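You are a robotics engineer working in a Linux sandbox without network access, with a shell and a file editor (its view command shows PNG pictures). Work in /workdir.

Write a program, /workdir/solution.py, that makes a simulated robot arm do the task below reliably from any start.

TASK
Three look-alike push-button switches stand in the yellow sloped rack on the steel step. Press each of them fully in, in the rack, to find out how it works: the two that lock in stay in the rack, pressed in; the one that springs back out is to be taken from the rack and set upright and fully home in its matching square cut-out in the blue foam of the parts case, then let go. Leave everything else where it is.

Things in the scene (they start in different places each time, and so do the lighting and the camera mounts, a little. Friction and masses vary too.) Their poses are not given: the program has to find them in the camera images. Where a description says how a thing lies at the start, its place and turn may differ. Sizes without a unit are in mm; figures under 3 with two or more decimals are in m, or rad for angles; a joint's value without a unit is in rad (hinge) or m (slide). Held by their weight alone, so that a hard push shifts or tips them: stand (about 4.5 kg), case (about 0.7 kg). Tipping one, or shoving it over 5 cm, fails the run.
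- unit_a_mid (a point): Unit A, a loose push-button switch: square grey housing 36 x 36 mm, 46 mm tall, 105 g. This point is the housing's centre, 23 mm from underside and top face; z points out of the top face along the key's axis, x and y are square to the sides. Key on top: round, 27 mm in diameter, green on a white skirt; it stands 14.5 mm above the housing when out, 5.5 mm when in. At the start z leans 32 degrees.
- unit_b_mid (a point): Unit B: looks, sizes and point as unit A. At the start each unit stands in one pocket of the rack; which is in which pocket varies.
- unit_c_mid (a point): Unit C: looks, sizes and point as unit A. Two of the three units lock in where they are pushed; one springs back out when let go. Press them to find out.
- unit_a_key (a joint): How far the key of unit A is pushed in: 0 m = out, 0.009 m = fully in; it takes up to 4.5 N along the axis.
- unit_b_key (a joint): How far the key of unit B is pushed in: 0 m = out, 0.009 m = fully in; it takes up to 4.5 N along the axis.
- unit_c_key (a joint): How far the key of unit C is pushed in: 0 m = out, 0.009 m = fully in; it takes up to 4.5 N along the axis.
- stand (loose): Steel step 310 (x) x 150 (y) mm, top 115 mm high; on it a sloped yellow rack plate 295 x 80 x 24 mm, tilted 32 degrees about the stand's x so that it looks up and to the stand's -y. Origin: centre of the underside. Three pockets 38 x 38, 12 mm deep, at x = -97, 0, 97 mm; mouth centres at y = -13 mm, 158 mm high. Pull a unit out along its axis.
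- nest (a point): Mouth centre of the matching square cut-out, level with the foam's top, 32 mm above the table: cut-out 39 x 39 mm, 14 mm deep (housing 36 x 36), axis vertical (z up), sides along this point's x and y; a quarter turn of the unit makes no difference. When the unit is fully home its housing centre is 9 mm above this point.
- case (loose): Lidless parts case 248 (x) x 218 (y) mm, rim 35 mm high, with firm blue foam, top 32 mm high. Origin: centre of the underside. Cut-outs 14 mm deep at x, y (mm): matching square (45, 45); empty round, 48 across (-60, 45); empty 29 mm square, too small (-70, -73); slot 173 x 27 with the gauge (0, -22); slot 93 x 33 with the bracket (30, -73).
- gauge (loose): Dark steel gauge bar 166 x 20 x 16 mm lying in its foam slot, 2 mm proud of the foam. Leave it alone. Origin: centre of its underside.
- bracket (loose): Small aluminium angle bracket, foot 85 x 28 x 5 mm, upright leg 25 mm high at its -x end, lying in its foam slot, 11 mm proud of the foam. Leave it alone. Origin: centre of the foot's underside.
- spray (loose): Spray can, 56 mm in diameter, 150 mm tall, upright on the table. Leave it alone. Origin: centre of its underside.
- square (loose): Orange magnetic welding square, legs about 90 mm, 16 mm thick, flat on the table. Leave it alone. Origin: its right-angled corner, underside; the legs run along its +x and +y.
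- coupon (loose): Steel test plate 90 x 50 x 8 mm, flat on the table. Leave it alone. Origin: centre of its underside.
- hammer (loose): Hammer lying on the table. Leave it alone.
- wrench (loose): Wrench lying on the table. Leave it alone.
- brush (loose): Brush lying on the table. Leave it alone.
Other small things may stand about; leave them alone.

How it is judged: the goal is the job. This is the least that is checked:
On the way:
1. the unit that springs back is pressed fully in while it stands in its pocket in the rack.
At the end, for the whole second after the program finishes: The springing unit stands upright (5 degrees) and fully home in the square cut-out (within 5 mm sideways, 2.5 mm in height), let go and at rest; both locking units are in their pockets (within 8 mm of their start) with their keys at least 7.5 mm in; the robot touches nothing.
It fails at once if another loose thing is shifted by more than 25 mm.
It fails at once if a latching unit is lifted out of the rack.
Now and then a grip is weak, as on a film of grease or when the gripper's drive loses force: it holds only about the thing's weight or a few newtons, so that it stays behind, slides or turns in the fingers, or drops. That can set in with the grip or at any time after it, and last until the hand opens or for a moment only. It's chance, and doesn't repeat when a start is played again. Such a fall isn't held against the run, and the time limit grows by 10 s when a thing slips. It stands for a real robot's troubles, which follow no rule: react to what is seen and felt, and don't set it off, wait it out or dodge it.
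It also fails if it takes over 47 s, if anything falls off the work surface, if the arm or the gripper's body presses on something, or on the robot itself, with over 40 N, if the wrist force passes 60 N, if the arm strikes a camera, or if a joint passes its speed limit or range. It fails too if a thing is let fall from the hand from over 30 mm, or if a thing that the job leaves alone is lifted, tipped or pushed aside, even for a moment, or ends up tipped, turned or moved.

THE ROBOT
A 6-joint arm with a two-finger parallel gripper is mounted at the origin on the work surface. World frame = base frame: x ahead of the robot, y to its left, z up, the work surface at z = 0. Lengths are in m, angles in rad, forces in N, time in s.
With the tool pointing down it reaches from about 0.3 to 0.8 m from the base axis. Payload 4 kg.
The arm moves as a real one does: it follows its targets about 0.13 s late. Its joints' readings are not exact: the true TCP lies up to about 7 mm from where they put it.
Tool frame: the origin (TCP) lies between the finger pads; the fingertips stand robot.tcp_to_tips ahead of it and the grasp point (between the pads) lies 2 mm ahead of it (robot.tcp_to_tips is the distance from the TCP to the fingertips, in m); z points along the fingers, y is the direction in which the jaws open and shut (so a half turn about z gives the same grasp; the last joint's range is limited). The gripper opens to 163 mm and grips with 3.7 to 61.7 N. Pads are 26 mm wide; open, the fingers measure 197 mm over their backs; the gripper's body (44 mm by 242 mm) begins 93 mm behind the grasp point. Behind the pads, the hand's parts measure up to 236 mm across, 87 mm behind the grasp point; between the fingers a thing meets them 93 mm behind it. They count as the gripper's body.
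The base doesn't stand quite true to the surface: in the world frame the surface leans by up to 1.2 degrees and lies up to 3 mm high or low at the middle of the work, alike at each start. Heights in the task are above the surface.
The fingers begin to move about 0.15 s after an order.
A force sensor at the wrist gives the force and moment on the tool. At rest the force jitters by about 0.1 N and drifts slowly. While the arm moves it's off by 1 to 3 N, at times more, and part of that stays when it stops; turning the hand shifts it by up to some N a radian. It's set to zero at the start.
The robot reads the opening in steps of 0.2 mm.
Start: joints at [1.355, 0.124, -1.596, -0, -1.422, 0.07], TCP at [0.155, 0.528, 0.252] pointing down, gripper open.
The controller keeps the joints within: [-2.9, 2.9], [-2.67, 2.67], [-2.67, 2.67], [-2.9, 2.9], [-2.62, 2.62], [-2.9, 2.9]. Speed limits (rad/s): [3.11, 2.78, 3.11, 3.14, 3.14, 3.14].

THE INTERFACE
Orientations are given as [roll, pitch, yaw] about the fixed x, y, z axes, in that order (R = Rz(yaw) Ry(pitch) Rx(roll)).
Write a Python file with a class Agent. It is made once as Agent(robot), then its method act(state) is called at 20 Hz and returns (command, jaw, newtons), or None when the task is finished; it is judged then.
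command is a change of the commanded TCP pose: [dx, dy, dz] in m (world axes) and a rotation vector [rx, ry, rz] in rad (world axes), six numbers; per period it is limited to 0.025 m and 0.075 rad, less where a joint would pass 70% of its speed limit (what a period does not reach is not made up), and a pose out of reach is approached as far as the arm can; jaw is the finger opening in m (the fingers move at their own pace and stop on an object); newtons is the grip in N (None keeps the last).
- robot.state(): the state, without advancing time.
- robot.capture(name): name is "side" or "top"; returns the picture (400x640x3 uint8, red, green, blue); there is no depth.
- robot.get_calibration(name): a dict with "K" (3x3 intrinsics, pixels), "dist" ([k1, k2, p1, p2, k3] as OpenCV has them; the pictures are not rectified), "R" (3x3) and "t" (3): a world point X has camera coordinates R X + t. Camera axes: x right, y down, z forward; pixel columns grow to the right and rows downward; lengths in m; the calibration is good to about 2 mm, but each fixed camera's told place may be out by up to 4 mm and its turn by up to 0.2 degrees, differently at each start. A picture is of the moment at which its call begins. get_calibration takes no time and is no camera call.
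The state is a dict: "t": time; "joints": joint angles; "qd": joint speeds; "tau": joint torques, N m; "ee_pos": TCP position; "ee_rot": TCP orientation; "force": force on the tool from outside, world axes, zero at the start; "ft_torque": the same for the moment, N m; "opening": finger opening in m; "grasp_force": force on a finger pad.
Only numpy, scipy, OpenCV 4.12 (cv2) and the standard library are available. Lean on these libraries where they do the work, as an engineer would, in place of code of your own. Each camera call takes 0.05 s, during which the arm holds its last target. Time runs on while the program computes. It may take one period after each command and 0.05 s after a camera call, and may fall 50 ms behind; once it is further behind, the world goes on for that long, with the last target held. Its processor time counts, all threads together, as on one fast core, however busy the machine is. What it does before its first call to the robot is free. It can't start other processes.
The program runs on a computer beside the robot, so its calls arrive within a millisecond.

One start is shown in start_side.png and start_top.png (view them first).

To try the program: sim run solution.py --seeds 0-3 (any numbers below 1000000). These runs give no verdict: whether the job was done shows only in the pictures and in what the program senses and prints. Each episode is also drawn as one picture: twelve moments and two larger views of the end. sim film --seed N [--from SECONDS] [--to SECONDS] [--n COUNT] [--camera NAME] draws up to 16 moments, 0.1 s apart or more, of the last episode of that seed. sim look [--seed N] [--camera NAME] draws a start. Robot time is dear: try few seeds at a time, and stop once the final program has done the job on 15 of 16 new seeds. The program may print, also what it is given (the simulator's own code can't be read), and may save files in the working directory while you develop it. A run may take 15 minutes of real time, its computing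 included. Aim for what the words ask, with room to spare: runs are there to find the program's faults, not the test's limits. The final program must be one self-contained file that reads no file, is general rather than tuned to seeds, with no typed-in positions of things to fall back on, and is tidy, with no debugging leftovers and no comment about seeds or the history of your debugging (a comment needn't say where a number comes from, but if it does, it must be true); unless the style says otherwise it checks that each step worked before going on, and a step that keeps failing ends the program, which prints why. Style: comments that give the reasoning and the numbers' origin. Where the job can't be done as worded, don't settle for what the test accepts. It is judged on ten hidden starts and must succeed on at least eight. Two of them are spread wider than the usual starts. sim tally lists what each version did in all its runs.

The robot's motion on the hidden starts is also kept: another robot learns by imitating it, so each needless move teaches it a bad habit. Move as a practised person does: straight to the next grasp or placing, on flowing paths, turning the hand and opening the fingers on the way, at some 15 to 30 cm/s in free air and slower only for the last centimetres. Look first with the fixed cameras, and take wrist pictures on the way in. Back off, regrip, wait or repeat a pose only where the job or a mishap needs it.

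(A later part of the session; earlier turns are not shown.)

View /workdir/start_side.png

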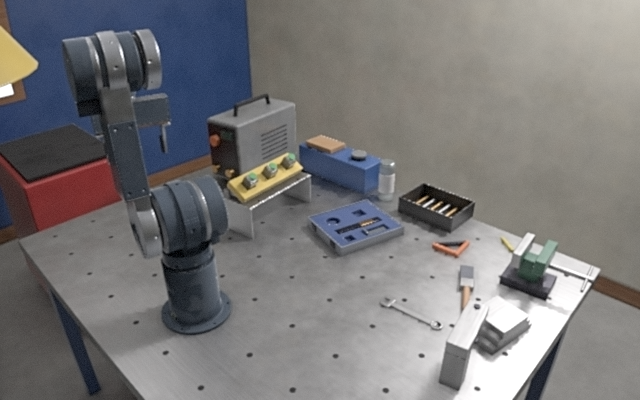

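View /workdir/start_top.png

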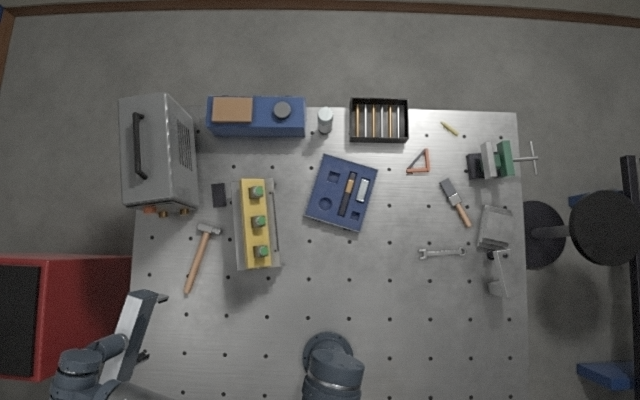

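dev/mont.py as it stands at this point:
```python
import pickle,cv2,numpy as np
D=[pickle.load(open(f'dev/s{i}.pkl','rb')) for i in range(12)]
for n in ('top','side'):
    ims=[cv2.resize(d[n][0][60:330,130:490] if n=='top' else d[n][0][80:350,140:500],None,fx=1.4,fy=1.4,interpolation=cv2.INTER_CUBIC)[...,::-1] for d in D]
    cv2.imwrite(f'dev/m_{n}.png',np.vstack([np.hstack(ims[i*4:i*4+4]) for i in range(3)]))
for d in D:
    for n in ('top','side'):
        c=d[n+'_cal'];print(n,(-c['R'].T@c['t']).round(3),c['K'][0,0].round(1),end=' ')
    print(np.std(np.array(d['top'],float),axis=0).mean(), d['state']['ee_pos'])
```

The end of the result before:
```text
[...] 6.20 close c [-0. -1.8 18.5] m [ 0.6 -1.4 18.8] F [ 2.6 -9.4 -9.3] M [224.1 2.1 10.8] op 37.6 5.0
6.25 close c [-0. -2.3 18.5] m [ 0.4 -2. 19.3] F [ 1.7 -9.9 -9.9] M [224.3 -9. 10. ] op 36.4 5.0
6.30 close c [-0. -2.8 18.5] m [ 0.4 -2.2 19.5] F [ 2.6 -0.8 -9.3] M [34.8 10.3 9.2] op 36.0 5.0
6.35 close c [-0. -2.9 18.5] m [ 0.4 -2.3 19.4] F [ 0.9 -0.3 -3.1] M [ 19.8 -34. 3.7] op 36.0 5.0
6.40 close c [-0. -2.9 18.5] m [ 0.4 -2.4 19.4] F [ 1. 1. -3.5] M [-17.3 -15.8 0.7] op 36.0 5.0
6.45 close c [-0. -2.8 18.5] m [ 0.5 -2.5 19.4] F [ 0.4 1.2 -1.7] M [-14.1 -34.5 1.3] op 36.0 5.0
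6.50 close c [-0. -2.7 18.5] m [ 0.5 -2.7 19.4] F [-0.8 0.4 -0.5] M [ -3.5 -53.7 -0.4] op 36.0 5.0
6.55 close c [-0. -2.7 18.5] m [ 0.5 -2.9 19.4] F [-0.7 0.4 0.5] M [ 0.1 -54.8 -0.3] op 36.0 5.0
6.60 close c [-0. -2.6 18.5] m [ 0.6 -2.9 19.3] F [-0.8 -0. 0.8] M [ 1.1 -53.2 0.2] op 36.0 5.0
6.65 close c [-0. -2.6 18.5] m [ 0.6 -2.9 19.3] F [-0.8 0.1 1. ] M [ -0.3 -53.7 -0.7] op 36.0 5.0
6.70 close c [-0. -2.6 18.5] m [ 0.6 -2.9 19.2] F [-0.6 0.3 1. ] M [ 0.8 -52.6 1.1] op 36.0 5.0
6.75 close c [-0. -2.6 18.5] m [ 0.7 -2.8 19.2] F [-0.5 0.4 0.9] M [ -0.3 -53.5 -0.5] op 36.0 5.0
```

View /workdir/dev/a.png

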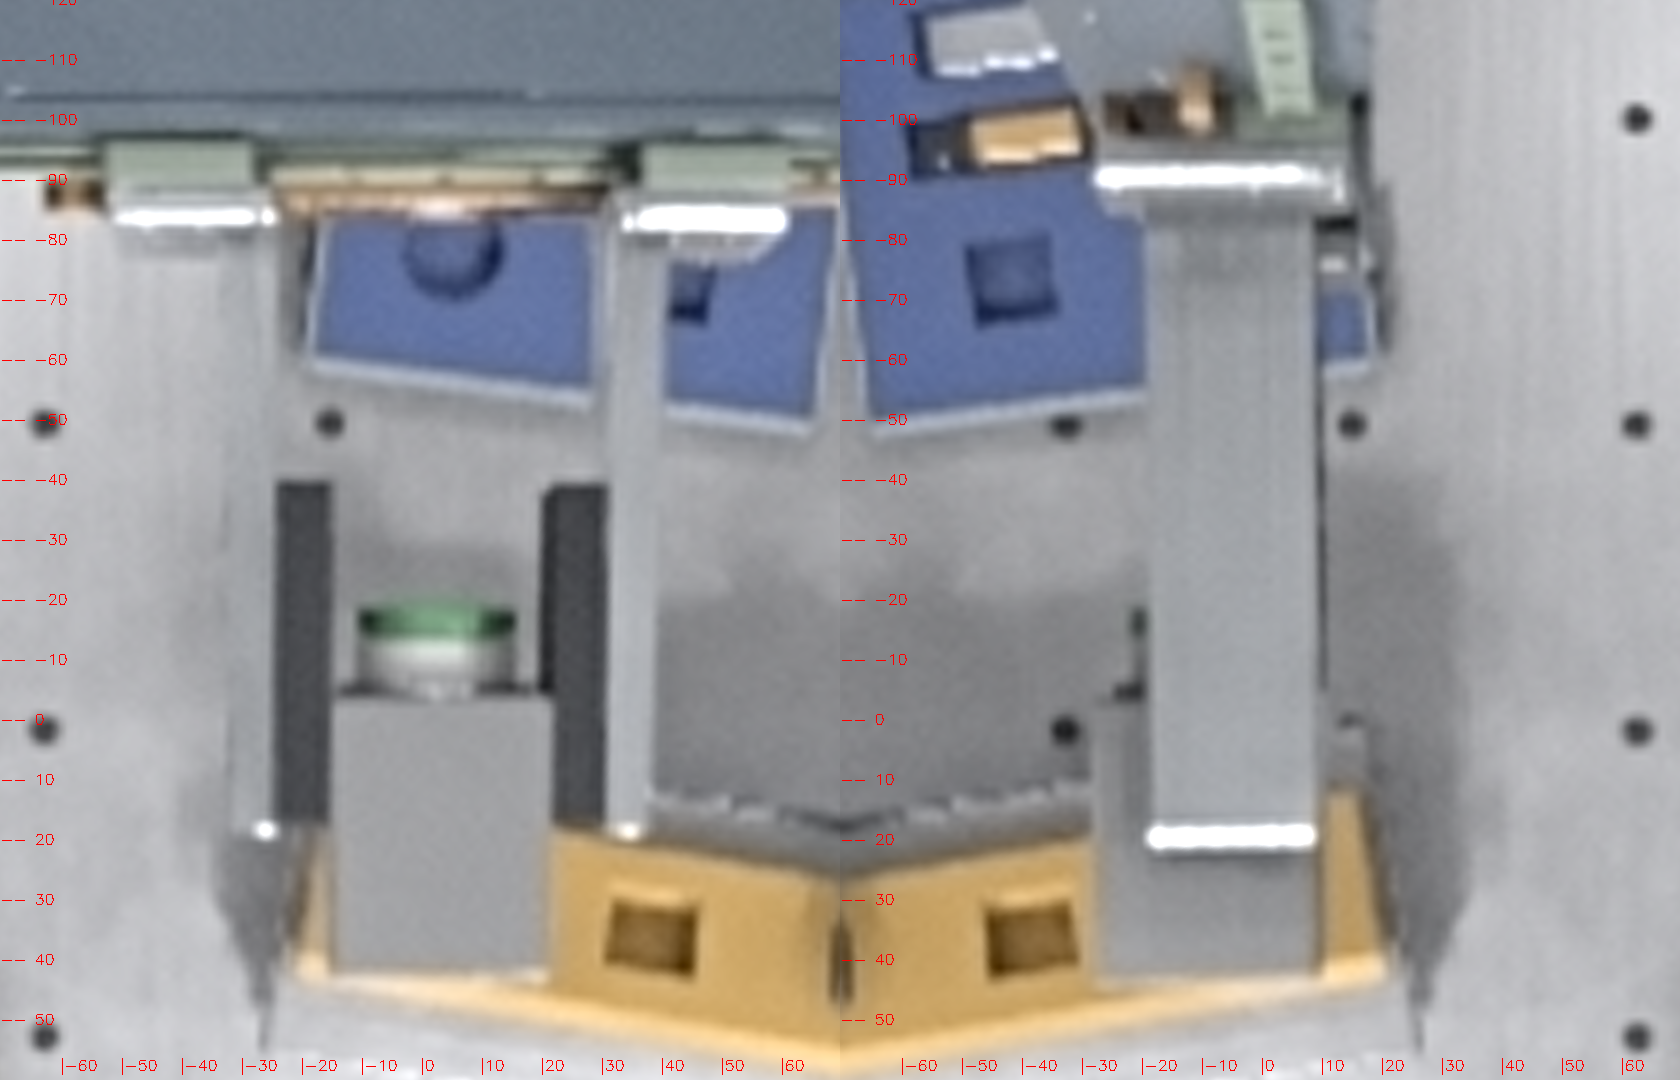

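```bash
cd /workdir; cat > solution.py <<'E'
"""Press three switches in their rack and put the one that springs back into the case.

Plan
1. Look with both fixed cameras; find the rack by its keys and the case by its foam.
2. Press each key with the shut fingertips. The springing key is the one that goes on
   pushing against the tips as they withdraw.
3. Grip that unit, pull it out along its axis, carry it over and set it into the cut-out.

The cut-out leaves 1.5 mm a side, while cameras and joint readings are each out by several
mm. So every touch and every sight of the held key feeds a small Kalman filter (HandEye)
that tells where the hand and the unit are in the cameras' frame.

Everything is in m, rad, N and s, in the table frame: the world frame leant so that z = 0
is the work surface. Sizes are the task's unless a comment says otherwise.
"""
import itertools

import cv2
import numpy as np
from scipy.ndimage import map_coordinates
from scipy.optimize import least_squares
from scipy.spatial.transform import Rotation as Rot

cv2.setNumThreads(1)  # all threads' time is charged, so more of them gain nothing

X, Y, Z = np.eye(3)
PERIOD = 0.05

# Lean of the surface, the same at each start: the mean plane through the table's holes,
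# triangulated in twelve starts, is z = 0.0041 - 0.0072 x + 0.0069 y.
TABLE_R = Rot.from_rotvec([0.0069, 0.0072, 0.0])
TABLE_T = np.array([0.0, 0.0, 0.0041])

HOUSING, HOUSING_TALL = 0.036, 0.046
KEY_RADIUS, KEY_OUT, KEY_TRAVEL = 0.0135, 0.0145, 0.009
CAP_THICK = 0.005                    # the key's green part, measured in a close picture
UNIT_TALL = HOUSING_TALL + KEY_OUT   # underside to key top
SLOPE, PITCH, POCKET_DEEP = np.radians(32), 0.097, 0.012
KEY_PROUD = UNIT_TALL - POCKET_DEEP  # key top above the rack plate
KEY_HEIGHT = 0.158 + KEY_PROUD * np.cos(SLOPE)
FOAM_TOP, RIM_TOP, NEST_DEEP = 0.032, 0.035, 0.014
FOAM_HALF = np.array([0.120, 0.105])  # inside the rim, measured in the top pictures
NEST_XY = np.array([0.045, 0.045])
NEST_PLAY = 0.0015

# The tips reach this far down the housing. With the unit home the gripper's body is then
# 18 + 46 - 14 + 105 = 155 mm high and clears the 150 mm spray can wherever that stands.
OVERLAP = 0.014
JAW_WIDE = 0.060      # 12 mm a side round the housing, and 32 mm from the next unit
JAW_TIGHT = 0.029     # under the housing's width, but too wide to catch the key instead
LIGHT, FIRM = 4.0, 50.0

FAST, SLOW, CREEP = 0.25, 0.035, 0.012  # free air, last centimetres, meeting a hard stop
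ACCEL, TURN_RATE = 0.7, 1.0
HARD_STOP = 8.0       # well over a key's 4.5 N


class Failure(Exception):
    """The job cannot be finished; the message says why."""


def unit_vector(v):
    return v / np.linalg.norm(v)


def yaw_matrix(angle):
    return Rot.from_rotvec(angle * Z).as_matrix()


def tool_rotation(jaw_direction, pointing):
    return Rot.from_matrix(np.column_stack(
        [np.cross(jaw_direction, pointing), jaw_direction, pointing]))


# ---------------------------------------------------------------- cameras

class Camera:
    """A fixed camera in the table frame; `nudge` (shift, turn) corrects its told pose."""

    def __init__(self, calibration, nudge=np.zeros(6)):
        self.K, self.dist, R, t = (np.array(calibration[k], float)
                                   for k in ("K", "dist", "R", "t"))
        self.pos = TABLE_R.inv().apply(-R.T @ t - TABLE_T) + nudge[:3]
        self.R = R @ (TABLE_R * Rot.from_rotvec(nudge[3:])).as_matrix()

    def project(self, points):
        local = (np.reshape(points, (-1, 3)) - self.pos) @ self.R.T
        return cv2.projectPoints(local, np.zeros(3), np.zeros(3),
                                 self.K, self.dist)[0].reshape(-1, 2)

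    def rays(self, pixels):
        flat = cv2.undistortPoints(np.array(pixels, float).reshape(-1, 1, 2),
                                   self.K, self.dist).reshape(-1, 2)
        return np.column_stack([flat, np.ones(len(flat))]) @ self.R

    def at_height(self, pixels, z):
        rays = self.rays(pixels)
        return self.pos + rays * ((z - self.pos[2]) / rays[:, 2])[:, None]


def sample(image, pixels):
    return map_coordinates(image, [pixels[..., 1], pixels[..., 0]], order=1, mode="nearest")


def white_balance(picture, camera):
    """Channel gains that make the steel table, most of the work area, grey."""
    area = [(x, y, 0) for x in np.linspace(0.2, 0.7, 25) for y in np.linspace(-0.35, 0.35, 25)]
    pixels = camera.project(area)
    colours = np.column_stack([sample(picture[..., c], pixels) for c in range(3)]) + 1.0
    return np.median(colours[:, 1:2] / colours, axis=0).astype(np.float32)


def greenness(image):
    return image[..., 1] - np.maximum(image[..., 0], image[..., 2])


def blueness(image):
    return image[..., 2] - (image[..., 0] + image[..., 1]) / 2


def yellowness(image):
    return np.minimum(image[..., 0], image[..., 1]) - image[..., 2]


def table_holes(picture):
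    """Sub-pixel centres of small dark spots on a plain ground."""
    grey = picture.mean(axis=2)
    dark = 1 - grey / (cv2.medianBlur(grey.astype(np.uint8), 11) + 1.0)
    _, _, stats, centres = cv2.connectedComponentsWithStats((dark > 0.2).astype(np.uint8))
    holes = []
    for (_, _, wide, high, area), centre in zip(stats, centres):
        u, v = np.round(centre).astype(int)
        if not (3 <= area <= 45 and wide < 10 and high < 8
                and 6 < u < grey.shape[1] - 7 and 6 < v < grey.shape[0] - 7):
            continue
        patch = dark[v - 5:v + 6, u - 6:u + 7]
        if np.abs(patch[[0, -1]]).max() < 0.15:
            m = cv2.moments(np.clip(patch[1:-1, 1:-1] - 0.08, 0, 1).astype(float))
            holes.append((u - 5 + m["m10"] / m["m00"], v - 4 + m["m01"] / m["m00"]))
    return np.array(holes)


def aligned_cameras(calibrations, pictures):
    """Nudge both cameras, as little as will do, until they agree on the table's holes."""
    # Deviations for errors of up to 4 mm and 0.2 degrees.
    spread = np.array([0.0023] * 3 + [0.0015] * 3)

    def cameras(x):
        return {"top": Camera(calibrations["top"], x[:6] * spread),
                "side": Camera(calibrations["side"], x[6:] * spread)}

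    told = cameras(np.zeros(12))
    top, side = table_holes(pictures["top"]), table_holes(pictures["side"])
    if min(len(top), len(side)) == 0:
        return told
    apart = np.linalg.norm(told["top"].at_height(top, 0)[:, None]
                           - told["side"].at_height(side, 0), axis=2)
    paired = apart.min(axis=1) < 0.03  # the holes are some 0.14 m apart
    if paired.sum() < 6:
        return told
    top, side = top[paired], side[apart.argmin(axis=1)[paired]]

    def misfit(x):
        cams = cameras(x)
        miss = cams["side"].project(cams["top"].at_height(top, 0)) - side
        return np.concatenate([miss.ravel() / 0.15, x])  # a hole is good to 0.15 px

    return cameras(least_squares(misfit, np.zeros(12), loss="soft_l1", f_scale=2, xtol=1e-3).x)


# ---------------------------------------------------------------- seeing a key

def slab(origin, rays, low, high):
    """Ray parameters of entry into and exit from a box; entry > exit for a miss."""
    a, b = (low - origin) / rays, (high - origin) / rays
    return np.minimum(a, b).max(axis=1), np.maximum(a, b).min(axis=1)


def hand_boxes(opening):
    """Pads, fingers and body as boxes in the tool frame, measured in close pictures."""
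    boxes = [((-0.022, -0.121, -0.170), (0.022, 0.121, -0.088))]
    for side in (1, -1):
        for inner, outer, back in ((0.0, 0.009, -0.042), (0.009, 0.017, -0.088)):
            low, high = sorted(side * (opening / 2 + np.array([inner, outer])))
            boxes.append(((-0.013, low, back), (0.013, high, 0.014)))
    return np.array(boxes)


def draw_cap(camera, rays, top, axis, hand):
    """How green each ray sees the cap of a key; `hand` (position, rotation, opening) hides."""
    origin = camera.pos - top
    along, rays_along = origin @ axis, rays @ axis
    across, rays_across = origin - along * axis, rays - np.outer(rays_along, axis)
    a, b = (rays_across ** 2).sum(axis=1), rays_across @ across
    root = b * b - a * (across @ across - KEY_RADIUS ** 2)
    half = np.sqrt(np.maximum(root, 0))
    face, back = -along / rays_along, (-CAP_THICK - along) / rays_along
    entry = np.maximum((-b - half) / a, np.minimum(face, back))
    hit = (root > 0) & (entry < np.minimum((-b + half) / a, np.maximum(face, back)))
    green = hit * np.where(entry == face, 1.0, 0.7)  # the cap's wall is lit less than its face
    if hand is not None:
        position, rotation, opening = hand
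        which = np.flatnonzero(hit)
        eye, local = (camera.pos - position) @ rotation, rays[which] @ rotation
        for low, high in hand_boxes(opening):
            near, far = slab(eye, local, low, high)
            green[which[(near < far) & (near < entry[which])]] = 0
    return green


def green_spot(green):
    """Centre and area, in pixels, and strength of the green spot in a small window."""
    peak = max(np.sort(green.ravel())[-5:].mean(), 1e-6)
    weight = np.clip((green / peak - 0.25) / 0.5, 0, 1).astype(float)
    _, labels = cv2.connectedComponents((weight > 0).astype(np.uint8))
    m = cv2.moments(weight * (labels == labels.flat[green.argmax()]))
    return np.array([m["m10"], m["m01"]]) / max(m["m00"], 1e-6), m["m00"], peak


def sight_key(camera, image, top, axis, hand=None, reach=9):
    """Compare a key expected at `top` with the picture.

    Returns (pixels from the expected to the seen spot, expected area, seen area). Drawing
    the expected spot allows for the cap's wall and for what the hand hides.
    """
    size, fine = 2 * reach + 1, 3
    corner = np.round(camera.project(top)[0]).astype(int) - reach
    window = image[max(corner[1], 0):corner[1] + size, max(corner[0], 0):corner[0] + size]
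    if window.shape[:2] != (size, size):
        return np.zeros(2), 0.0, 0.0
    steps = (np.arange(size * fine) + 0.5) / fine - 0.5
    rays = camera.rays(np.stack(np.meshgrid(steps, steps), axis=-1) + corner)
    drawn = draw_cap(camera, rays, top, axis, hand).reshape(size * fine, -1)
    drawn = cv2.resize(cv2.GaussianBlur(drawn, (0, 0), 0.5 * fine), (size, size),
                       interpolation=cv2.INTER_AREA)
    expected, expected_area, _ = green_spot(drawn)
    seen, seen_area, peak = green_spot(greenness(window))
    if peak < 9:  # pixel noise alone reaches about 5
        return np.zeros(2), expected_area, 0.0
    return seen - expected, expected_area, seen_area


# ---------------------------------------------------------------- rack and case

class Rack:
    """The three key tops (`keys`), the row's direction (`row`) and the units' `axis`."""

    def __init__(self, camera, image):
        tint = cv2.GaussianBlur(greenness(image) / (image[..., 1] + 20), (0, 0), 0.8)
        candidates = []
        for level in (0.05, 0.08, 0.12, 0.18):  # glare can wash the green out
            _, _, stats, centres = cv2.connectedComponentsWithStats(
                (tint > level).astype(np.uint8))
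            centres = centres[(stats[:, 4] > 15) & (stats[:, 4] < 150)][:15]
            if len(centres) < 3:
                continue
            spots = camera.at_height(centres, KEY_HEIGHT)
            for a, b, c in itertools.permutations(spots, 3):
                misfit = (np.linalg.norm((a + c) / 2 - b)
                          + abs(np.linalg.norm(c - a) - 2 * PITCH))
                if misfit < 0.012:
                    candidates.append(np.array([a, b, c]))
        if not candidates:
            raise Failure("no row of three green keys is to be seen")
        # Each row comes in both directions; the right one has the plate under its keys.
        yellow = yellowness(image)
        self.adopt(max(candidates, key=lambda keys: self.plate_score(camera, yellow, keys)))
        for _ in range(2):
            self.adopt(np.array([
                camera.at_height(camera.project(key) + sight_key(camera, image, key, self.axis)[0],
                                 KEY_HEIGHT)[0] for key in self.keys]))

    def adopt(self, keys):
        self.keys = keys
        self.row = unit_vector(keys[2] - keys[0])
        self.front = np.cross(self.row, Z)
        self.axis = np.cos(SLOPE) * Z + np.sin(SLOPE) * self.front

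    def plate_score(self, camera, yellow, keys):
        self.adopt(keys)
        uphill = np.cross(self.axis, self.row)
        points = [keys[1] - KEY_PROUD * self.axis + u * self.row + v * uphill
                  for u in (-0.135, -0.0485, 0.0485, 0.135) for v in np.linspace(-0.035, 0.035, 8)]
        return sample(yellow, camera.project(points)).mean()


class Case:
    """The case's `centre` and `frame` and the mouth of the matching cut-out (`nest`)."""

    def __init__(self, camera, image):
        blue = blueness(image)
        pose = self.rough_pose(camera, blue / (image[..., 2] + 10))
        # The gauge's and the bracket's slots, which are not blue, settle the half turn.
        slots = np.array([(x, -0.022, FOAM_TOP) for x in np.linspace(-0.07, 0.07, 9)]
                         + [(x, -0.073, FOAM_TOP) for x in np.linspace(0.0, 0.06, 5)])
        pose = min((pose, pose + np.pi * Z),
                   key=lambda p: sample(blue, camera.project(self.place(p, slots))).mean())
        half = FOAM_HALF
        for _ in range(3):
            pose, half = self.refine(camera, blue, pose, half)
        if np.abs(half - FOAM_HALF).max() > 0.004:
            raise Failure("the foam's outline does not fit the case")
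        self.frame = yaw_matrix(pose[2])
        self.centre = self.place(pose, np.zeros(3))
        self.nest = self.place(pose, np.append(NEST_XY, FOAM_TOP))

    @staticmethod
    def place(pose, points):
        return points @ yaw_matrix(pose[2]).T + [pose[0], pose[1], 0]

    @staticmethod
    def rough_pose(camera, tint):
        """(x, y, yaw) of the blue patch that is nearest to the foam in size."""
        found = []
        for level in (0.08, 0.13, 0.2):
            mask = cv2.morphologyEx((tint > level).astype(np.uint8), cv2.MORPH_OPEN,
                                    np.ones((3, 3), np.uint8))
            for contour in cv2.findContours(mask, cv2.RETR_EXTERNAL, cv2.CHAIN_APPROX_SIMPLE)[0]:
                if cv2.contourArea(contour) > 1000:
                    outline = camera.at_height(contour, FOAM_TOP)[:, :2].astype(np.float32)
                    (x, y), size, angle = cv2.minAreaRect(outline)
                    misfit = np.abs(np.sort(size)[::-1] - 2 * FOAM_HALF).sum()
                    found.append((misfit, x, y, np.radians(angle + 90 * (size[0] < size[1]))))
        if not found or min(found)[0] > 0.04:
            raise Failure("the case's blue foam is not to be seen")
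        return np.array(min(found)[1:])

    def refine(self, camera, blue, pose, half):
        """Fit a rectangle to the foam's edges. Its size is free, so blur cancels out."""
        across = np.linspace(-2.5, 2.5, 21)  # pixels
        edges = []
        for k, sign in itertools.product((0, 1), (1, -1)):
            normal, tangent = sign * np.eye(3)[k], np.eye(3)[1 - k]
            local = normal * half[k] + np.outer(np.linspace(-0.85, 0.85, 30), tangent * half[1 - k])
            outward = yaw_matrix(pose[2]) @ normal
            points = self.place(pose, local)
            # On a side that faces the camera the rim hides the foam's own edge.
            z = RIM_TOP if (camera.pos - points[0]) @ outward > 0 else FOAM_TOP
            points[:, 2] = z
            pixels = camera.project(points)
            step = camera.project(points + 0.001 * outward) - pixels
            step /= np.linalg.norm(step, axis=1)[:, None]
            profile = sample(blue, pixels[:, None] + across[:, None] * step[:, None])
            inside, outside = profile[:, :3].mean(axis=1), profile[:, -3:].mean(axis=1)
            share = (profile - outside[:, None]) / np.maximum(inside - outside, 1)[:, None]
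            shift = np.trapezoid(np.clip(share, -0.2, 1.2), across, axis=1) + across[0]
            edges.append((k, sign, camera.at_height(pixels + shift[:, None] * step, z)))

        def misfit(x):
            return 1000 * np.concatenate([
                sign * (points - [x[0], x[1], 0]) @ yaw_matrix(x[2])[:, k] - x[3 + k]
                for k, sign, points in edges])

        fit = least_squares(misfit, [*pose, *half], loss="soft_l1", f_scale=0.5).x
        return fit[:3], fit[3:]


# ---------------------------------------------------------------- where the hand really is

# Joint axes and the links after them, fitted to the robot's own joint and TCP readings.
JOINT_AXES = np.array([Z, Y, -Y, Z, -Y, Z])
LINKS = np.array([(0, 0.0154, 0.2974), (0, 0, 0.362), (0, 0, 0.5095),
                  (0, -0.054, 0), (0, 0, 0), (0, 0, 0.3285)])
SPEED_LIMITS = np.array([3.11, 2.78, 3.11, 3.14, 3.14, 3.14])
SENSOR_BEHIND = 0.205  # wrist sensor behind the TCP, from moment over force in contacts


def jacobian(joints, point):
    """Motion (3 rows) and turn (3 rows) of a point fixed to the hand, per joint."""
    inverse = TABLE_R.inv()
    rotation, origin = inverse.as_matrix(), inverse.apply(-TABLE_T)
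    columns = []
    for angle, axis, link in zip(joints, JOINT_AXES, LINKS):
        direction = rotation @ axis
        columns.append(np.append(np.cross(direction, point - origin), direction))
        rotation = rotation @ cv2.Rodrigues(angle * axis)[0]
        origin = origin + rotation @ link
    return np.array(columns).T


class Reading:
    """The robot's state in the table frame."""

    def __init__(self, state):
        inverse = TABLE_R.inv()
        self.time, self.joints = state["t"], np.array(state["joints"])
        self.pos = inverse.apply(state["ee_pos"] - TABLE_T)
        self.rot = inverse * Rot.from_euler("xyz", state["ee_rot"])
        self.force = inverse.apply(np.array(state["force"]))
        self.moment = inverse.apply(np.array(state["ft_torque"]))
        self.opening, self.pad = state["opening"], state["grasp_force"]


class HandEye:
    """Kalman filter over the joints' reading errors (6), the shift of the cameras' frame
    (3) and the place of the held key's top in the tool frame (3)."""

    def __init__(self):
        self.x = np.zeros(12)
        # 3 mrad a joint makes the stated 7 mm or so at the TCP.
        self.cov = np.diag(np.array([0.003] * 6 + [0.0025] * 3 + [0.0] * 3) ** 2)

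    @property
    def key_in_hand(self):
        return self.x[9:]

    def new_grip(self, key_in_hand, deviation):
        self.x[9:] = key_in_hand
        self.cov[9:], self.cov[:, 9:] = 0, 0
        self.cov[9:, 9:] = np.diag(np.square(deviation))

    def locate(self, now, offset, held=False):
        """True place of a point given in the tool frame (from the key's top, if `held`),
        and its derivative by the state."""
        rotation = now.rot.as_matrix()
        told = now.pos + rotation @ (offset + held * self.key_in_hand)
        slope = np.hstack([jacobian(now.joints, told)[:3], np.eye(3), held * rotation])
        return told + slope[:, :9] @ self.x[:9], slope

    def turn_error(self, now):
        """The turn from the hand's told to its true orientation."""
        return Rot.from_rotvec(jacobian(now.joints, now.pos)[3:] @ self.x[:6])

    def surprise(self, miss, slope, deviation):
        """A measurement's miss in standard deviations."""
        total = slope @ self.cov @ slope.T + deviation ** 2 * np.eye(len(miss))
        return np.sqrt(miss @ np.linalg.solve(total, miss))

    def update(self, miss, slope, deviation):
        total = slope @ self.cov @ slope.T + deviation ** 2 * np.eye(len(miss))
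        gain = self.cov @ slope.T @ np.linalg.inv(total)
        self.x += gain @ miss
        self.cov -= gain @ slope @ self.cov


# ---------------------------------------------------------------- paths

def smoothstep(u):
    u = np.clip(u, 0, 1)
    return u * u * (3 - 2 * u)


class Path:
    """Straight legs with rounded corners, timed for a smooth run.

    The hand turns from `first` to `last` over the share `turning` of the length.
    """

    def __init__(self, corners, blends, first, last, turning=(0, 1), end_speed=0.0):
        u = np.linspace(0, 1, 30)[:, None]
        points = [corners[0]]
        for before, at, after, blend in zip(corners, corners[1:], corners[2:], blends):
            # A blend takes its share of a leg that is too short for two.
            a = at + unit_vector(before - at) * min(blend, 0.98 * np.linalg.norm(points[-1] - at))
            b = at + unit_vector(after - at) * min(blend, 0.9 * np.linalg.norm(after - at))
            points += list((1 - u) ** 2 * a + 2 * u * (1 - u) * at + u ** 2 * b)
        points = np.array(points + [corners[-1]])
        run = np.append(0, np.cumsum(np.linalg.norm(np.diff(points, axis=0), axis=1)))
        along, step = np.linspace(0, max(run[-1], 1e-4), 200, retstep=True)
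        self.points = np.column_stack([np.interp(along, run, c) for c in points.T])
        self.first, self.turn = first, (last * first.inv()).as_rotvec()
        self.turned = smoothstep((along / along[-1] - turning[0]) / (turning[1] - turning[0]))

        bend = np.linalg.norm(np.gradient(np.gradient(self.points, step, axis=0), step, axis=0),
                              axis=1)
        twist = np.gradient(self.turned, step) * np.linalg.norm(self.turn)
        speed = np.minimum(np.minimum(FAST, np.sqrt(ACCEL / (bend + 1e-6))),
                           TURN_RATE / (twist + 1e-6))
        speed[0], speed[-1] = 0.0, end_speed
        for i in range(1, len(speed)):
            speed[i] = min(speed[i], np.sqrt(speed[i - 1] ** 2 + 2 * ACCEL * step))
        for i in range(len(speed) - 2, -1, -1):
            speed[i] = min(speed[i], np.sqrt(speed[i + 1] ** 2 + 2 * ACCEL * step))
        self.times = np.append(0, np.cumsum(2 * step / (speed[1:] + speed[:-1])))

    def at(self, time):
        point = np.array([np.interp(time, self.times, c) for c in self.points.T])
        turned = np.interp(time, self.times, self.turned)
        return point, Rot.from_rotvec(turned * self.turn) * self.first


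# ---------------------------------------------------------------- the job

class Agent:
    """The job is written as generators that yield one TCP target a period."""

    def __init__(self, robot):
        self.robot = robot
        self.tips = robot.tcp_to_tips * Z
        self.now = Reading(robot.state())
        self.pos, self.rot = self.now.pos, self.now.rot  # the commanded pose
        self.jaw, self.grip = self.now.opening, LIGHT
        self.eye = HandEye()
        self.steps = self.job()

    def act(self, state):
        self.now = Reading(state)
        try:
            pos, rot = next(self.steps)
        except StopIteration:
            return None
        except Failure as failure:
            print("Stopped:", failure)
            return None
        step = np.append(pos - self.pos, (rot * self.rot.inv()).as_rotvec())
        # Stay inside the controller's limits, so that the commanded pose remains known.
        joint_step = np.linalg.lstsq(jacobian(self.now.joints, self.now.pos), step, rcond=None)[0]
        step /= max(1, np.linalg.norm(step[:3]) / 0.0245, np.linalg.norm(step[3:]) / 0.073,
                    np.abs(joint_step / (0.6 * SPEED_LIMITS * PERIOD)).max())
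        self.pos, self.rot = self.pos + step[:3], Rot.from_rotvec(step[3:]) * self.rot
        return TABLE_R.apply(step.reshape(2, 3)).ravel(), self.jaw, self.grip

    def job(self):
        self.survey()
        index = yield from self.find_springing()
        yield from self.take(self.rack.keys[index], self.rack.axis)
        yield from self.carry()
        yield from self.insert()
        yield from self.let_go()

    # ---- looking

    def survey(self):
        calibrations = {name: self.robot.get_calibration(name) for name in ("top", "side")}
        pictures = {name: np.mean([self.robot.capture(name) for _ in range(2)], axis=0,
                                  dtype=np.float32) for name in calibrations}
        self.cameras = aligned_cameras(calibrations, pictures)
        self.gains = {name: white_balance(pictures[name], self.cameras[name]) for name in pictures}
        self.first_images = {name: pictures[name] * self.gains[name] for name in pictures}
        self.rack = Rack(self.cameras["top"], self.first_images["top"])
        self.case = Case(self.cameras["top"], self.first_images["top"])

    def picture(self, name):
        return self.robot.capture(name) * self.gains[name]

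    def watch_key(self, name):
        """Correct the filter by a picture of the held key."""
        now, camera = Reading(self.robot.state()), self.cameras[name]
        image = self.picture(name)
        top, slope = self.eye.locate(now, np.zeros(3), held=True)
        rot = self.eye.turn_error(now) * now.rot
        hand = (self.eye.locate(now, np.zeros(3))[0], rot.as_matrix(), now.opening)
        miss, expected, seen = sight_key(camera, image, top, -rot.apply(self.unit_down), hand)
        per_metre = (camera.project(top + 0.001 * np.eye(3)) - camera.project(top)).T / 0.001
        used = expected > 25 and 0.7 < seen / expected < 1.4 and name == "top"
        self.sighting = (name, miss, expected, seen, used)
        if used:
            self.eye.update(miss, per_metre @ slope, 0.2)

    # ---- moving

    def hold(self, seconds):
        for _ in range(round(seconds / PERIOD)):
            yield self.pos, self.rot

    def follow(self, path, each=None):
        """Run along a path by the clock; `each` may return a shift to add to it."""
        clock, last = 0.0, None
        while clock < path.times[-1]:
            shift = each(clock / path.times[-1]) if each else None
            time = self.robot.state()["t"]
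            # The time a picture took is made up in the next step, to keep the pace even.
            clock += PERIOD if last is None else np.clip(time - last, PERIOD, 2 * PERIOD)
            last = time
            point, rot = path.at(clock)
            yield (point if shift is None else point + shift), rot

    def aim(self, target):
        """The TCP command that brings the fingertips to `target`, the hand turned as for
        the rack."""
        error = self.eye.locate(self.now, self.tips)[0] - self.now.pos - self.now.rot.apply(self.tips)
        return target - error - self.rack_rot.apply(self.tips)

    # ---- pressing

    def find_springing(self):
        """Press all keys; return the index of the springing one, the open hand round it."""
        rack = self.rack
        self.rack_rot = min((tool_rotation(side * rack.row, -rack.axis) for side in (1, -1)),
                            key=lambda rot: (rot * self.rot.inv()).magnitude())
        order = sorted(range(3), key=lambda i: np.linalg.norm(rack.keys[i] - self.pos))
        self.jaw = 0.0
        self.push_back = {}
        # Before the first touch the key's height is in doubt by up to 10 mm.
        above = self.aim(rack.keys[order[0]] + 0.010 * rack.axis)
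        yield from self.follow(Path([self.pos, above + 0.06 * rack.axis, above], [0.12],
                                    self.rot, self.rack_rot, (0, 0.85), SLOW))
        for index, following in zip(order, order[1:] + [None]):
            yield from self.press(index)
            if following is not None:
                yield from self.hop(index, rack.keys[following] + 0.003 * rack.axis)
        springing = [i for i in order[:2] if np.mean(self.push_back[i]) > 0.3] + [order[2]]
        index = springing[0]
        yield from self.hop(order[2], rack.keys[index] - (KEY_OUT + OVERLAP) * rack.axis, True)
        print(self.push_back)
        if [i for i in order if np.mean(self.push_back[i]) > 0.3] != [index]:
            raise Failure("not exactly one key sprang back")
        return index

    def press(self, index):
        """Push a key along its axis until it bottoms out."""
        axis, key = self.rack.axis, self.rack.keys[index]
        limit = self.aim(key - (KEY_TRAVEL + 0.016) * axis)
        rest, touched = self.now.force, None
        while (self.now.force - rest) @ axis < HARD_STOP:
            if (self.pos - limit) @ axis < 0:
                raise Failure("the fingertips found no key")
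            if touched is None:
                if self.now.pad > 0.3:  # the pads feel the key with far less noise than the wrist
                    touched = self.now.pos
                else:
                    rest = 0.7 * rest + 0.3 * self.now.force
            # The command leads the hand, so it slows once it is as deep as the key goes.
            near_stop = touched is not None and (touched - self.pos) @ axis > KEY_TRAVEL - 0.002
            yield self.pos - axis * (CREEP if near_stop else SLOW) * PERIOD, self.rot
        if touched is None or (touched - self.now.pos) @ axis < KEY_TRAVEL - 0.003:
            raise Failure("a key stopped short of its travel")
        tip, slope = self.eye.locate(self.now, self.tips)
        self.eye.update(np.array([(key - tip) @ axis - KEY_TRAVEL]), axis[None] @ slope, 0.0005)

    def hop(self, index, target, to_grip=False):
        """Leave the pressed key, feeling whether it follows, and go in an arc to `target`."""
        axis, bottom = self.rack.axis, self.now.pos
        felt = self.push_back[index] = []

        def feel(_):
            height = (self.now.pos - bottom) @ axis
            if 0.0015 < height < KEY_TRAVEL - 0.001 and not clear:
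                felt.append(self.now.pad)
            elif height > KEY_TRAVEL - 0.001:
                clear.append(True)
                if to_grip:
                    self.jaw = JAW_WIDE

        clear = []
        goal = self.aim(target)
        crest = self.pos + 0.032 * axis
        over = goal + axis * ((crest - goal) @ axis)
        if np.linalg.norm(over - crest) > PITCH / 2:
            yield from self.follow(Path([self.pos, crest, over, goal], [0.02, 0.02], self.rot,
                                        self.rot, end_speed=0.0 if to_grip else SLOW), feel)
            return
        yield from self.follow(Path([self.pos, self.pos + 0.02 * axis], [], self.rot, self.rot), feel)
        for _ in range(20):
            feel(1)
            if self.now.opening > HOUSING:
                break
            yield self.pos, self.rot
        yield from self.follow(Path([self.pos, goal], [], self.rot, self.rot))

    # ---- taking the unit

    def take(self, key, axis):
        """Shut lightly, giving way to the finger that touches first, then grip firmly."""
        self.jaw, self.grip = JAW_TIGHT, LIGHT
        across = self.rot.apply(Y)
        rest = self.now.force
        for _ in range(40):
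            yield self.pos, self.rot
            if self.now.opening < HOUSING + 0.0006:
                break
            push = (self.now.force - rest) @ across
            if abs(push) > 3:
                gap = np.sign(push) * (self.now.opening - HOUSING) / 2
                wanted = (self.now.pos - self.pos) @ across + gap
                yield self.pos + across * np.clip(wanted, -0.002, 0.002), self.rot
        self.grip = FIRM
        yield from self.hold(0.2)
        if abs(self.now.opening - HOUSING) > 0.002:
            raise Failure("the fingers did not shut on the housing")
        now = self.now
        self.eye.new_grip(self.tips - (KEY_OUT + OVERLAP) * Z, [0.008, 0.0002, 0.004])
        top, slope = self.eye.locate(now, np.zeros(3), held=True)
        self.eye.update(key - top, slope, 0.0008)
        # The pads square the unit up sideways; about the jaws' axis it stays as it stood.
        down = (self.eye.turn_error(now) * now.rot).inv().apply(-axis)
        self.unit_down = unit_vector(down * [1, 0, 1])

    def underside(self):
        return self.eye.locate(self.now, UNIT_TALL * self.unit_down, held=True)[0]

    def command_for(self, underside, rot):
        """The TCP command that brings the unit's underside there, the hand turned as `rot`."""
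        offset = self.eye.key_in_hand + UNIT_TALL * self.unit_down
        error = self.underside() - self.now.pos - self.now.rot.apply(offset)
        return underside - error - rot.apply(offset)

    def upright_rotation(self):
        """The command nearest to the present one that stands the unit square to the cut-out."""
        in_hand = tool_rotation(Y, self.unit_down).inv()
        error = self.eye.turn_error(self.now).inv()
        return min((error * tool_rotation(side * self.case.frame[:, k], -Z) * in_hand
                    for k in (0, 1) for side in (1, -1) if k == 0),
                   key=lambda rot: (rot * self.rot.inv()).magnitude())

    def carry(self):
        rack, hover = self.rack, self.case.nest + 0.010 * Z
        rot = self.upright_rotation()
        goal = self.command_for(hover, rot)
        out = self.pos + 0.045 * rack.axis
        ahead = out + 0.05 * rack.front
        above = np.append(goal[:2], out[2])
        path = Path([self.pos, out, ahead, above, goal], [0.022, 0.05, 0.11], self.rot, rot,
                    (0.4, 0.92), SLOW)
        shift, looked = np.zeros(3), [self.now.time]

        def steer(progress):
            if self.now.opening < HOUSING - 0.002:
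                raise Failure("the unit slipped out")
            if self.now.time - looked[-1] > 0.24 and progress > 0.12:
                looked.append(self.now.time)
                self.watch_key("top" if progress < 0.72 else "side")
            if progress > 0.4:
                shift[:] += 0.3 * (self.command_for(hover, rot) - goal - shift)
            return shift

        yield from self.follow(path, steer)

    def insert(self):
        nest = self.case.nest
        aim, trim = nest.copy(), np.zeros(3)
        rest = self.now.force
        while True:
            under = self.underside()
            depth = nest[2] - under[2]
            push = self.now.force - rest
            if push[2] > 5:
                break
            if depth > NEST_DEEP + 0.006:
                raise Failure("the unit met no floor")
            if depth < -0.004:
                rest = 0.6 * rest + 0.4 * self.now.force
            command = self.command_for(aim, self.rot)
            lead = command[2] - self.pos[2]
            if -0.008 < depth < 0:
                trim += 0.15 * (aim - under)
            speed = SLOW if lead < -0.004 or 0.004 < lead < NEST_DEEP - 0.003 else CREEP
            yield np.append((command + trim)[:2], self.pos[2] - speed * PERIOD), self.rot
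        print("stop at depth", depth, "aim", aim - under)
        if depth < NEST_DEEP / 2:
            yield from self.hold(0.3)
            self.watch_key("side")
            raise Failure("rim")

    def let_go(self):
        self.jaw, self.grip = HOUSING + 0.014, LIGHT
        for _ in range(20):
            yield self.pos, self.rot
            if self.now.opening > HOUSING + 0.004:
                break
        yield from self.follow(Path([self.pos, self.pos + 0.06 * Z], [], self.rot, self.rot))
        yield from self.hold(0.15)
E
cat > dev/tail.py <<'E'

# ======== development logging (not part of the solution)
import pickle, sys, os, time as _time
_Base=Agent
class _Rob:
    def __init__(s,r,a): s.r=r; s.a=a; s.tcp_to_tips=r.tcp_to_tips
    def state(s): return s.r.state()
    def get_calibration(s,n): return s.r.get_calibration(n)
    def capture(s,n):
        st=s.r.state(); im=s.r.capture(n); s.a.pics.append((s.a.tag(),n,st,im)); return im
class Agent(_Base):
    def __init__(s,r):
        s.log=[];s.pics=[];s.ev=[];s.last=''
        super().__init__(_Rob(r,s))
    def tag(s):
        g=s.steps;o=[]
        while g is not None: o.append(g.gi_code.co_name); g=g.gi_yieldfrom
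        return '/'.join(o[1:]) or s.last
    def watch_key(s,n):
        x=s.eye.x.copy(); r=super().watch_key(n)
        print('  %.2f'%s.now.time,*[np.round(v,2) if not isinstance(v,str) else v for v in s.sighting]); return r
    def act(s,st):
        t0=_time.process_time(); r=super().act(st); t=s.tag()
        s.log.append(dict(st,cp=s.pos.copy(),cR=s.rot.as_matrix(),tag=t,jaw=s.jaw,x=s.eye.x.copy(),cpu=_time.process_time()-t0))
        if t.split('/follow')[0]!=s.last.split('/follow')[0] and r is not None: s.ev.append('%s@%.1f'%(t.split('/follow')[0].split('/')[-1],st['t']))
        s.last=t
        if r is None:
            print(' '.join(s.ev)); print('x',np.round(s.eye.x*1e3,1))
            k=len(os.listdir('/workdir/dev/logs'))
            pickle.dump(dict(log=s.log,pics=s.pics,cal={n:s.robot.get_calibration(n) for n in('top','side')},cams={n:vars(c) for n,c in s.cameras.items()},gains=s.gains,rack=vars(s.rack),case=vars(s.case)),open('/workdir/dev/logs/%d.pkl'%k,'wb')); print('log',k)
        return r
E
mkdir -p dev/logs; cat > dev/off.py <<'E'
import sys; sys.path.insert(0,'.')
from solution import *
import pickle,time
np.set_printoptions(suppress=True,precision=2,linewidth=200)
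for i in range(12):
    d=pickle.load(open(f'dev/s{i}.pkl','rb'));t=time.process_time()
    P={n:np.mean(d[n][:2],0,dtype=np.float32) for n in('top','side')}
    C=aligned_cameras({n:d[n+'_cal'] for n in P},P);I={n:P[n]*white_balance(P[n],C[n]) for n in P}
    r=Rack(C['top'],I['top']);c=Case(C['top'],I['top'])
    print(i,'%.2fs'%(time.process_time()-t),r.axis,np.linalg.norm(np.diff(r.keys,axis=0),axis=1)*1e3,c.nest*1e3,[np.r_[sight_key(C['side'],I['side'],k,r.axis)] for k in r.keys],np.array(sight_key(C['top'],I['top'],r.keys[1],r.axis)[1:]))
E
python3 dev/off.py
```

```text
0 0.08s [-0.07 -0.53  0.85] [96.71 96.94] [ 554.13 -190.11   32.  ] [array([-0.57,  0.11, 48.57, 30.65]), array([-0.62, -0.18, 44.57, 30.3 ]), array([-0.5 ,  0.26, 40.38, 26.39])] [55.92 42.96]
1 0.08s [ 0.27 -0.46  0.85] [96.63 96.79] [602.53 -50.44  32.  ] [array([-0.06, -0.07, 37.85, 30.19]), array([-0.11,  0.06, 32.29, 28.13]), array([-0.1 , -0.2 , 28.25, 32.2 ])] [54.38 43.05]
2 0.07s [ 0.09 -0.52  0.85] [97.14 96.79] [ 586.18 -141.77   32.  ] [array([-0.43,  0.33, 43.08, 23.39]), array([-0.21,  0.17, 37.87, 20.58]), array([-0.31, -0.06, 33.13, 23.4 ])] [52.56 40.43]
3 0.07s [ 0.19 -0.5   0.85] [97.16 96.82] [ 489.88 -220.6    32.  ] [array([ 0.54,  0.21, 37.61, 31.7 ]), array([ 0.49,  0.19, 32.91, 26.09]), array([ 0.01,  0.04, 28.47, 27.17])] [51.6  45.87]
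4 0.07s [-0.17 -0.5   0.85] [96.7  96.91] [499.99 -25.85  32.  ] [array([-0.55, -0.19, 46.59, 36.76]), array([-0.65, -0.24, 43.86, 36.17]), array([-0.42,  0.04, 40.83, 31.14])] [55.42 41.51]
5 0.07s [ 0.1  -0.52  0.85] [96.95 96.67] [ 595.45 -146.73   32.  ] [array([-0.51,  0.29, 42.55, 32.47]), array([-0.53,  0.25, 37.71, 29.71]), array([-0.04, -0.54, 33.06, 38.59])] [56.06 50.95]
6 0.07s [ 0.01 -0.53  0.85] [96.82 96.92] [ 594.5  -151.28   32.  ] [array([ 0.06,  0.59, 41.94, 26.07]), array([-0.01,  0.36, 37.9 , 23.68]), array([ 0.83,  0.1 , 33.74, 28.46])] [55.69 42.31]
7 0.07s [-0.02 -0.53  0.85] [96.57 96.92] [ 644.99 -222.4    32.  ] [array([-0.35,  0.4 , 48.62, 34.29]), array([-0.31,  0.17, 43.11, 33.66]), array([-0.24,  0.15, 38.86, 33.59])] [55.85 45.27]
8 0.07s [ 0.05 -0.53  0.85] [96.49 96.86] [449.28 -89.76  32.  ] [array([-0.37,  0.46, 47.72, 28.7 ]), array([-0.14,  0.5 , 41.96, 26.35]), array([-0.03,  0.06, 37.73, 28.85])] [56.28 42.94]
9 0.07s [ 0.12 -0.52  0.85] [95.89 96.72] [ 594.69 -150.53   32.  ] [array([-0.59,  0.5 , 41.47, 23.98]), array([-0.17,  0.28, 37.13, 21.19]), array([-0.08,  0.18, 32.37, 22.16])] [52.43 40.07]
10 0.07s [-0.09 -0.52  0.85] [96.95 96.68] [ 466.79 -231.1    32.  ] [array([-0.42,  0.38, 48.53, 29.51]), array([-0.35,  0.27, 44.1 , 27.79]), array([-0.1 ,  0.12, 39.95, 30.4 ])] [50.46 43.37]
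11 0.07s [-0.16 -0.5   0.85] [97.11 96.55] [ 632.25 -155.38   32.  ] [array([-0.62, -0.13, 48.93, 34.47]), array([-0.77, -0.18, 45.67, 31.97]), array([-0.56, -0.11, 42.85, 28.97])] [55.57 37.74]
```

```bash
cd /workdir; cat > dev/tune.py <<'E'
import pickle,numpy as np
src=open('solution.py').read()
np.set_printoptions(suppress=True,precision=2,linewidth=200)
ns={};exec(src,ns);D=[]
for i in range(12):
    d=pickle.load(open(f'dev/s{i}.pkl','rb'));P={n:np.mean(d[n][:2],0,dtype=np.float32) for n in('top','side')}
    C=ns['aligned_cameras']({n:d[n+'_cal'] for n in P},P);D.append((C,{n:P[n]*ns['white_balance'](P[n],C[n]) for n in P}))
for feat in('greenness(window)','100*greenness(window)/(window[...,1]+20)','100*greenness(window)/np.sqrt(100*window[...,1]+100)','window[...,1]-(window[...,0]+window[...,2])/2-np.maximum(0,abs(window[...,0]-window[...,2])/2-8)'):
  for wall in(0.0,.3,.5,.7,1.):
    s=src.replace('green_spot(greenness(window))','green_spot(%s)'%feat).replace('1.0, 0.7)','1.0, %f)'%wall);n={};exec(s,n);o=[];sp=[];ar=[]
    for C,I in D:
        r=n['Rack'](C['top'],I['top']);sp+=list(np.linalg.norm(np.diff(r.keys,axis=0),axis=1)*1e3)
        o+=[np.r_[n['sight_key'](C['side'],I['side'],k,r.axis)] for k in r.keys];a=n['sight_key'](C['top'],I['top'],r.keys[1],r.axis);ar.append(a[2]/a[1])
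    o=np.array(o);print(feat[:30],wall,o[:,:2].mean(0),o[:,:2].std(0),'%.2f %.2f'%(np.mean(sp),np.std(sp)),'%.2f %.2f'%(np.mean(o[:,3]/o[:,2]),np.mean(ar)))
E
python3 dev/tune.py
```

```text
greenness(window) 0.0 [-0.24  0.51] [0.33 0.26] 96.67 0.29 0.89 0.86
greenness(window) 0.3 [-0.24  0.37] [0.34 0.26] 96.70 0.27 0.83 0.83
greenness(window) 0.5 [-0.24  0.25] [0.34 0.25] 96.74 0.26 0.78 0.81
greenness(window) 0.7 [-0.24  0.13] [0.34 0.24] 96.78 0.26 0.74 0.79
greenness(window) 1.0 [-0.26 -0.01] [0.33 0.25] 96.81 0.27 0.69 0.77
100*greenness(window)/(window[ 0.0 [-0.28  0.53] [0.4  0.38] 96.67 0.39 0.95 0.88
100*greenness(window)/(window[ 0.3 [-0.29  0.39] [0.4  0.37] 96.75 0.37 0.89 0.85
100*greenness(window)/(window[ 0.5 [-0.29  0.26] [0.4  0.37] 96.78 0.38 0.84 0.83
100*greenness(window)/(window[ 0.7 [-0.29  0.14] [0.4  0.36] 96.83 0.39 0.79 0.81
100*greenness(window)/(window[ 1.0 [-0.31 -0.  ] [0.4  0.36] 96.88 0.38 0.74 0.79
100*greenness(window)/np.sqrt( 0.0 [-0.26  0.53] [0.37 0.32] 96.70 0.33 0.92 0.87
100*greenness(window)/np.sqrt( 0.3 [-0.28  0.38] [0.36 0.32] 96.73 0.33 0.86 0.84
100*greenness(window)/np.sqrt( 0.5 [-0.28  0.26] [0.36 0.32] 96.77 0.32 0.81 0.82
100*greenness(window)/np.sqrt( 0.7 [-0.28  0.14] [0.37 0.31] 96.81 0.32 0.77 0.80
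100*greenness(window)/np.sqrt( 1.0 [-0.3  0. ] [0.36 0.31] 96.87 0.30 0.72 0.78
window[...,1]-(window[...,0]+w 0.0 [-0.36  0.41] [0.33 0.23] 96.77 0.29 1.19 1.08
window[...,1]-(window[...,0]+w 0.3 [-0.36  0.27] [0.33 0.23] 96.80 0.26 1.11 1.04
window[...,1]-(window[...,0]+w 0.5 [-0.37  0.15] [0.34 0.23] 96.85 0.24 1.05 1.02
window[...,1]-(window[...,0]+w 0.7 [-0.37  0.03] [0.34 0.22] 96.88 0.24 0.99 1.00
window[...,1]-(window[...,0]+w 1.0 [-0.38 -0.12] [0.33 0.22] 96.93 0.25 0.93 0.97
```

```bash
cd /workdir; python3 - <<'E'
s=open('solution.py').read()
s=s.replace('''    return image[..., 1] - np.maximum(image[..., 0], image[..., 2])
''','''    """Linear in the colour near grey and green, so that edge pixels count by their share;
    yellow and blue, whose red and blue differ by more than noise, are held down."""
    red, green, blue = np.moveaxis(image, -1, 0)
    return green - (red + blue) / 2 - np.maximum(np.abs(red - blue) / 2 - 8, 0)
''').replace("if peak < 9:  # pixel noise alone reaches about 5","if peak < 10:  # pixel noise alone stays below this")
open('solution.py','w').write(s)
E
python3 dev/off.py | cut -c1-80
cat > dev/go.sh <<'E'
cd /workdir; cat solution.py dev/tail.py $2 > dev/logged.py; sim run dev/logged.py --seeds $1
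E
sh dev/go.sh 0-2
```

```text
0 0.08s [-0.07 -0.53  0.85] [96.71 97.26] [ 554.13 -190.11   32.  ] [array([-0.7
1 0.08s [ 0.27 -0.46  0.85] [96.74 96.67] [602.53 -50.44  32.  ] [array([-0.3 , 
2 0.07s [ 0.09 -0.52  0.85] [97.31 97.08] [ 586.18 -141.77   32.  ] [array([-0.2
3 0.07s [ 0.19 -0.5   0.85] [97.46 96.86] [ 489.88 -220.6    32.  ] [array([ 0.5
4 0.07s [-0.17 -0.5   0.85] [96.87 96.84] [499.99 -25.85  32.  ] [array([-0.55, 
5 0.07s [ 0.1  -0.52  0.85] [97.07 96.66] [ 595.45 -146.73   32.  ] [array([-0.7
6 0.07s [ 0.02 -0.53  0.85] [97.01 96.96] [ 594.5  -151.28   32.  ] [array([ 0.0
7 0.07s [-0.02 -0.53  0.85] [96.66 97.2 ] [ 644.99 -222.4    32.  ] [array([-0.5
8 0.07s [ 0.05 -0.53  0.85] [96.72 96.86] [449.28 -89.76  32.  ] [array([-0.47, 
9 0.07s [ 0.12 -0.52  0.85] [96.27 96.66] [ 594.69 -150.53   32.  ] [array([-0.5
10 0.07s [-0.09 -0.52  0.85] [96.95 96.81] [ 466.79 -231.1    32.  ] [array([-0.
11 0.07s [-0.16 -0.5   0.85] [97.14 96.52] [ 632.25 -155.38   32.  ] [array([-0.
seed 0: stopped at 9.75 s: the program stopped with an error, or used up its computing time (9.75 s, 0.05 s of it while the program computed)
  peaks (forces smoothed over 0.04 s; joint_speed as a share of its limit): {'wrist_N': 25.76, 'joint_speed': 0.41}
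  printed:
    Traceback (most recent call last):
      File "/workdir/dev/logged.py", line 778, in act
        t0=_time.process_time(); r=super().act(st); t=s.tag()
                                   ~~~~~~~~~~~^^^^
      File "/workdir/dev/logged.py", line 502, in act
        pos, rot = next(self.steps)
                   ~~~~^^^^^^^^^^^^
      File "/workdir/dev/logged.py", line 520, in job
        yield from self.carry()
      File "/workdir/dev/logged.py", line 720, in carry
        yield from self.follow(path, steer)
      File "/workdir/dev/logged.py", line 563, in follow
        shift = each(clock / path.times[-1]) if each else None
                ~~~~^^^^^^^^^^^^^^^^^^^^^^^^
      File "/workdir/dev/logged.py", line 715, in steer
        self.watch_key("top" if progress < 0.72 else "side")
        ~~~~~~~~~~~~~~^^^^^^^^^^^^^^^^^^^^^^^^^^^^^^^^^^^^^^
      File "/workdir/dev/logged.py", line 776, in watch_key
        print('  %.2f'%s.now.time,*[np.round(v,2) if not isinstance(v,str) else v for v in s.sighting]); return r
                                    ~~~~~~~~^^^^^
    numpy._core._exceptions._UFuncOutputCastingError: Cannot cast ufunc 'multiply' output from dtype('float64') to dtype('bool') with casting rule 'same_kind'
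    {0: [1.4902817364782095], 1: [0.0], 2: [0.0]}
seed 1: stopped at 8.70 s: the program stopped with an error, or used up its computing time (8.7 s, 0.05 s of it while the program computed)
  peaks (forces smoothed over 0.04 s; joint_speed as a share of its limit): {'wrist_N': 18.76, 'joint_speed': 0.58}
  printed:
    Traceback (most recent call last):
      File "/workdir/dev/logged.py", line 778, in act
        t0=_time.process_time(); r=super().act(st); t=s.tag()
                                   ~~~~~~~~~~~^^^^
      File "/workdir/dev/logged.py", line 502, in act
        pos, rot = next(self.steps)
                   ~~~~^^^^^^^^^^^^
      File "/workdir/dev/logged.py", line 520, in job
        yield from self.carry()
      File "/workdir/dev/logged.py", line 720, in carry
        yield from self.follow(path, steer)
      File "/workdir/dev/logged.py", line 563, in follow
        shift = each(clock / path.times[-1]) if each else None
                ~~~~^^^^^^^^^^^^^^^^^^^^^^^^
      File "/workdir/dev/logged.py", line 715, in steer
        self.watch_key("top" if progress < 0.72 else "side")
        ~~~~~~~~~~~~~~^^^^^^^^^^^^^^^^^^^^^^^^^^^^^^^^^^^^^^
      File "/workdir/dev/logged.py", line 776, in watch_key
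        print('  %.2f'%s.now.time,*[np.round(v,2) if not isinstance(v,str) else v for v in s.sighting]); return r
                                    ~~~~~~~~^^^^^
    numpy._core._exceptions._UFuncOutputCastingError: Cannot cast ufunc 'multiply' output from dtype('float64') to dtype('bool') with casting rule 'same_kind'
    {0: [0.0, 0.0], 1: [1.8711755914682726, 1.181040451338049], 2: [0.0]}
seed 2: stopped at 9.35 s: the program stopped with an error, or used up its computing time (9.35 s)
  peaks (forces smoothed over 0.04 s; joint_speed as a share of its limit): {'wrist_N': 20.88, 'joint_speed': 0.46}
  printed:
    Traceback (most recent call last):
      File "/workdir/dev/logged.py", line 778, in act
        t0=_time.process_time(); r=super().act(st); t=s.tag()
                                   ~~~~~~~~~~~^^^^
      File "/workdir/dev/logged.py", line 502, in act
        pos, rot = next(self.steps)
                   ~~~~^^^^^^^^^^^^
      File "/workdir/dev/logged.py", line 520, in job
        yield from self.carry()
      File "/workdir/dev/logged.py", line 720, in carry
        yield from self.follow(path, steer)
      File "/workdir/dev/logged.py", line 563, in follow
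        shift = each(clock / path.times[-1]) if each else None
                ~~~~^^^^^^^^^^^^^^^^^^^^^^^^
      File "/workdir/dev/logged.py", line 715, in steer
        self.watch_key("top" if progress < 0.72 else "side")
        ~~~~~~~~~~~~~~^^^^^^^^^^^^^^^^^^^^^^^^^^^^^^^^^^^^^^
      File "/workdir/dev/logged.py", line 776, in watch_key
        print('  %.2f'%s.now.time,*[np.round(v,2) if not isinstance(v,str) else v for v in s.sighting]); return r
                                    ~~~~~~~~^^^^^
    numpy._core._exceptions._UFuncOutputCastingError: Cannot cast ufunc 'multiply' output from dtype('float64') to dtype('bool') with casting rule 'same_kind'
    {0: [0.0], 1: [1.3915619137787871], 2: [0.0, 0.0]}
seed 0 drawn, picture: /workdir/pics/film_17_0.png
seed 1 drawn, picture: /workdir/pics/film_17_1.png
seed 2 drawn, picture: /workdir/pics/film_17_2.png
3 run
```

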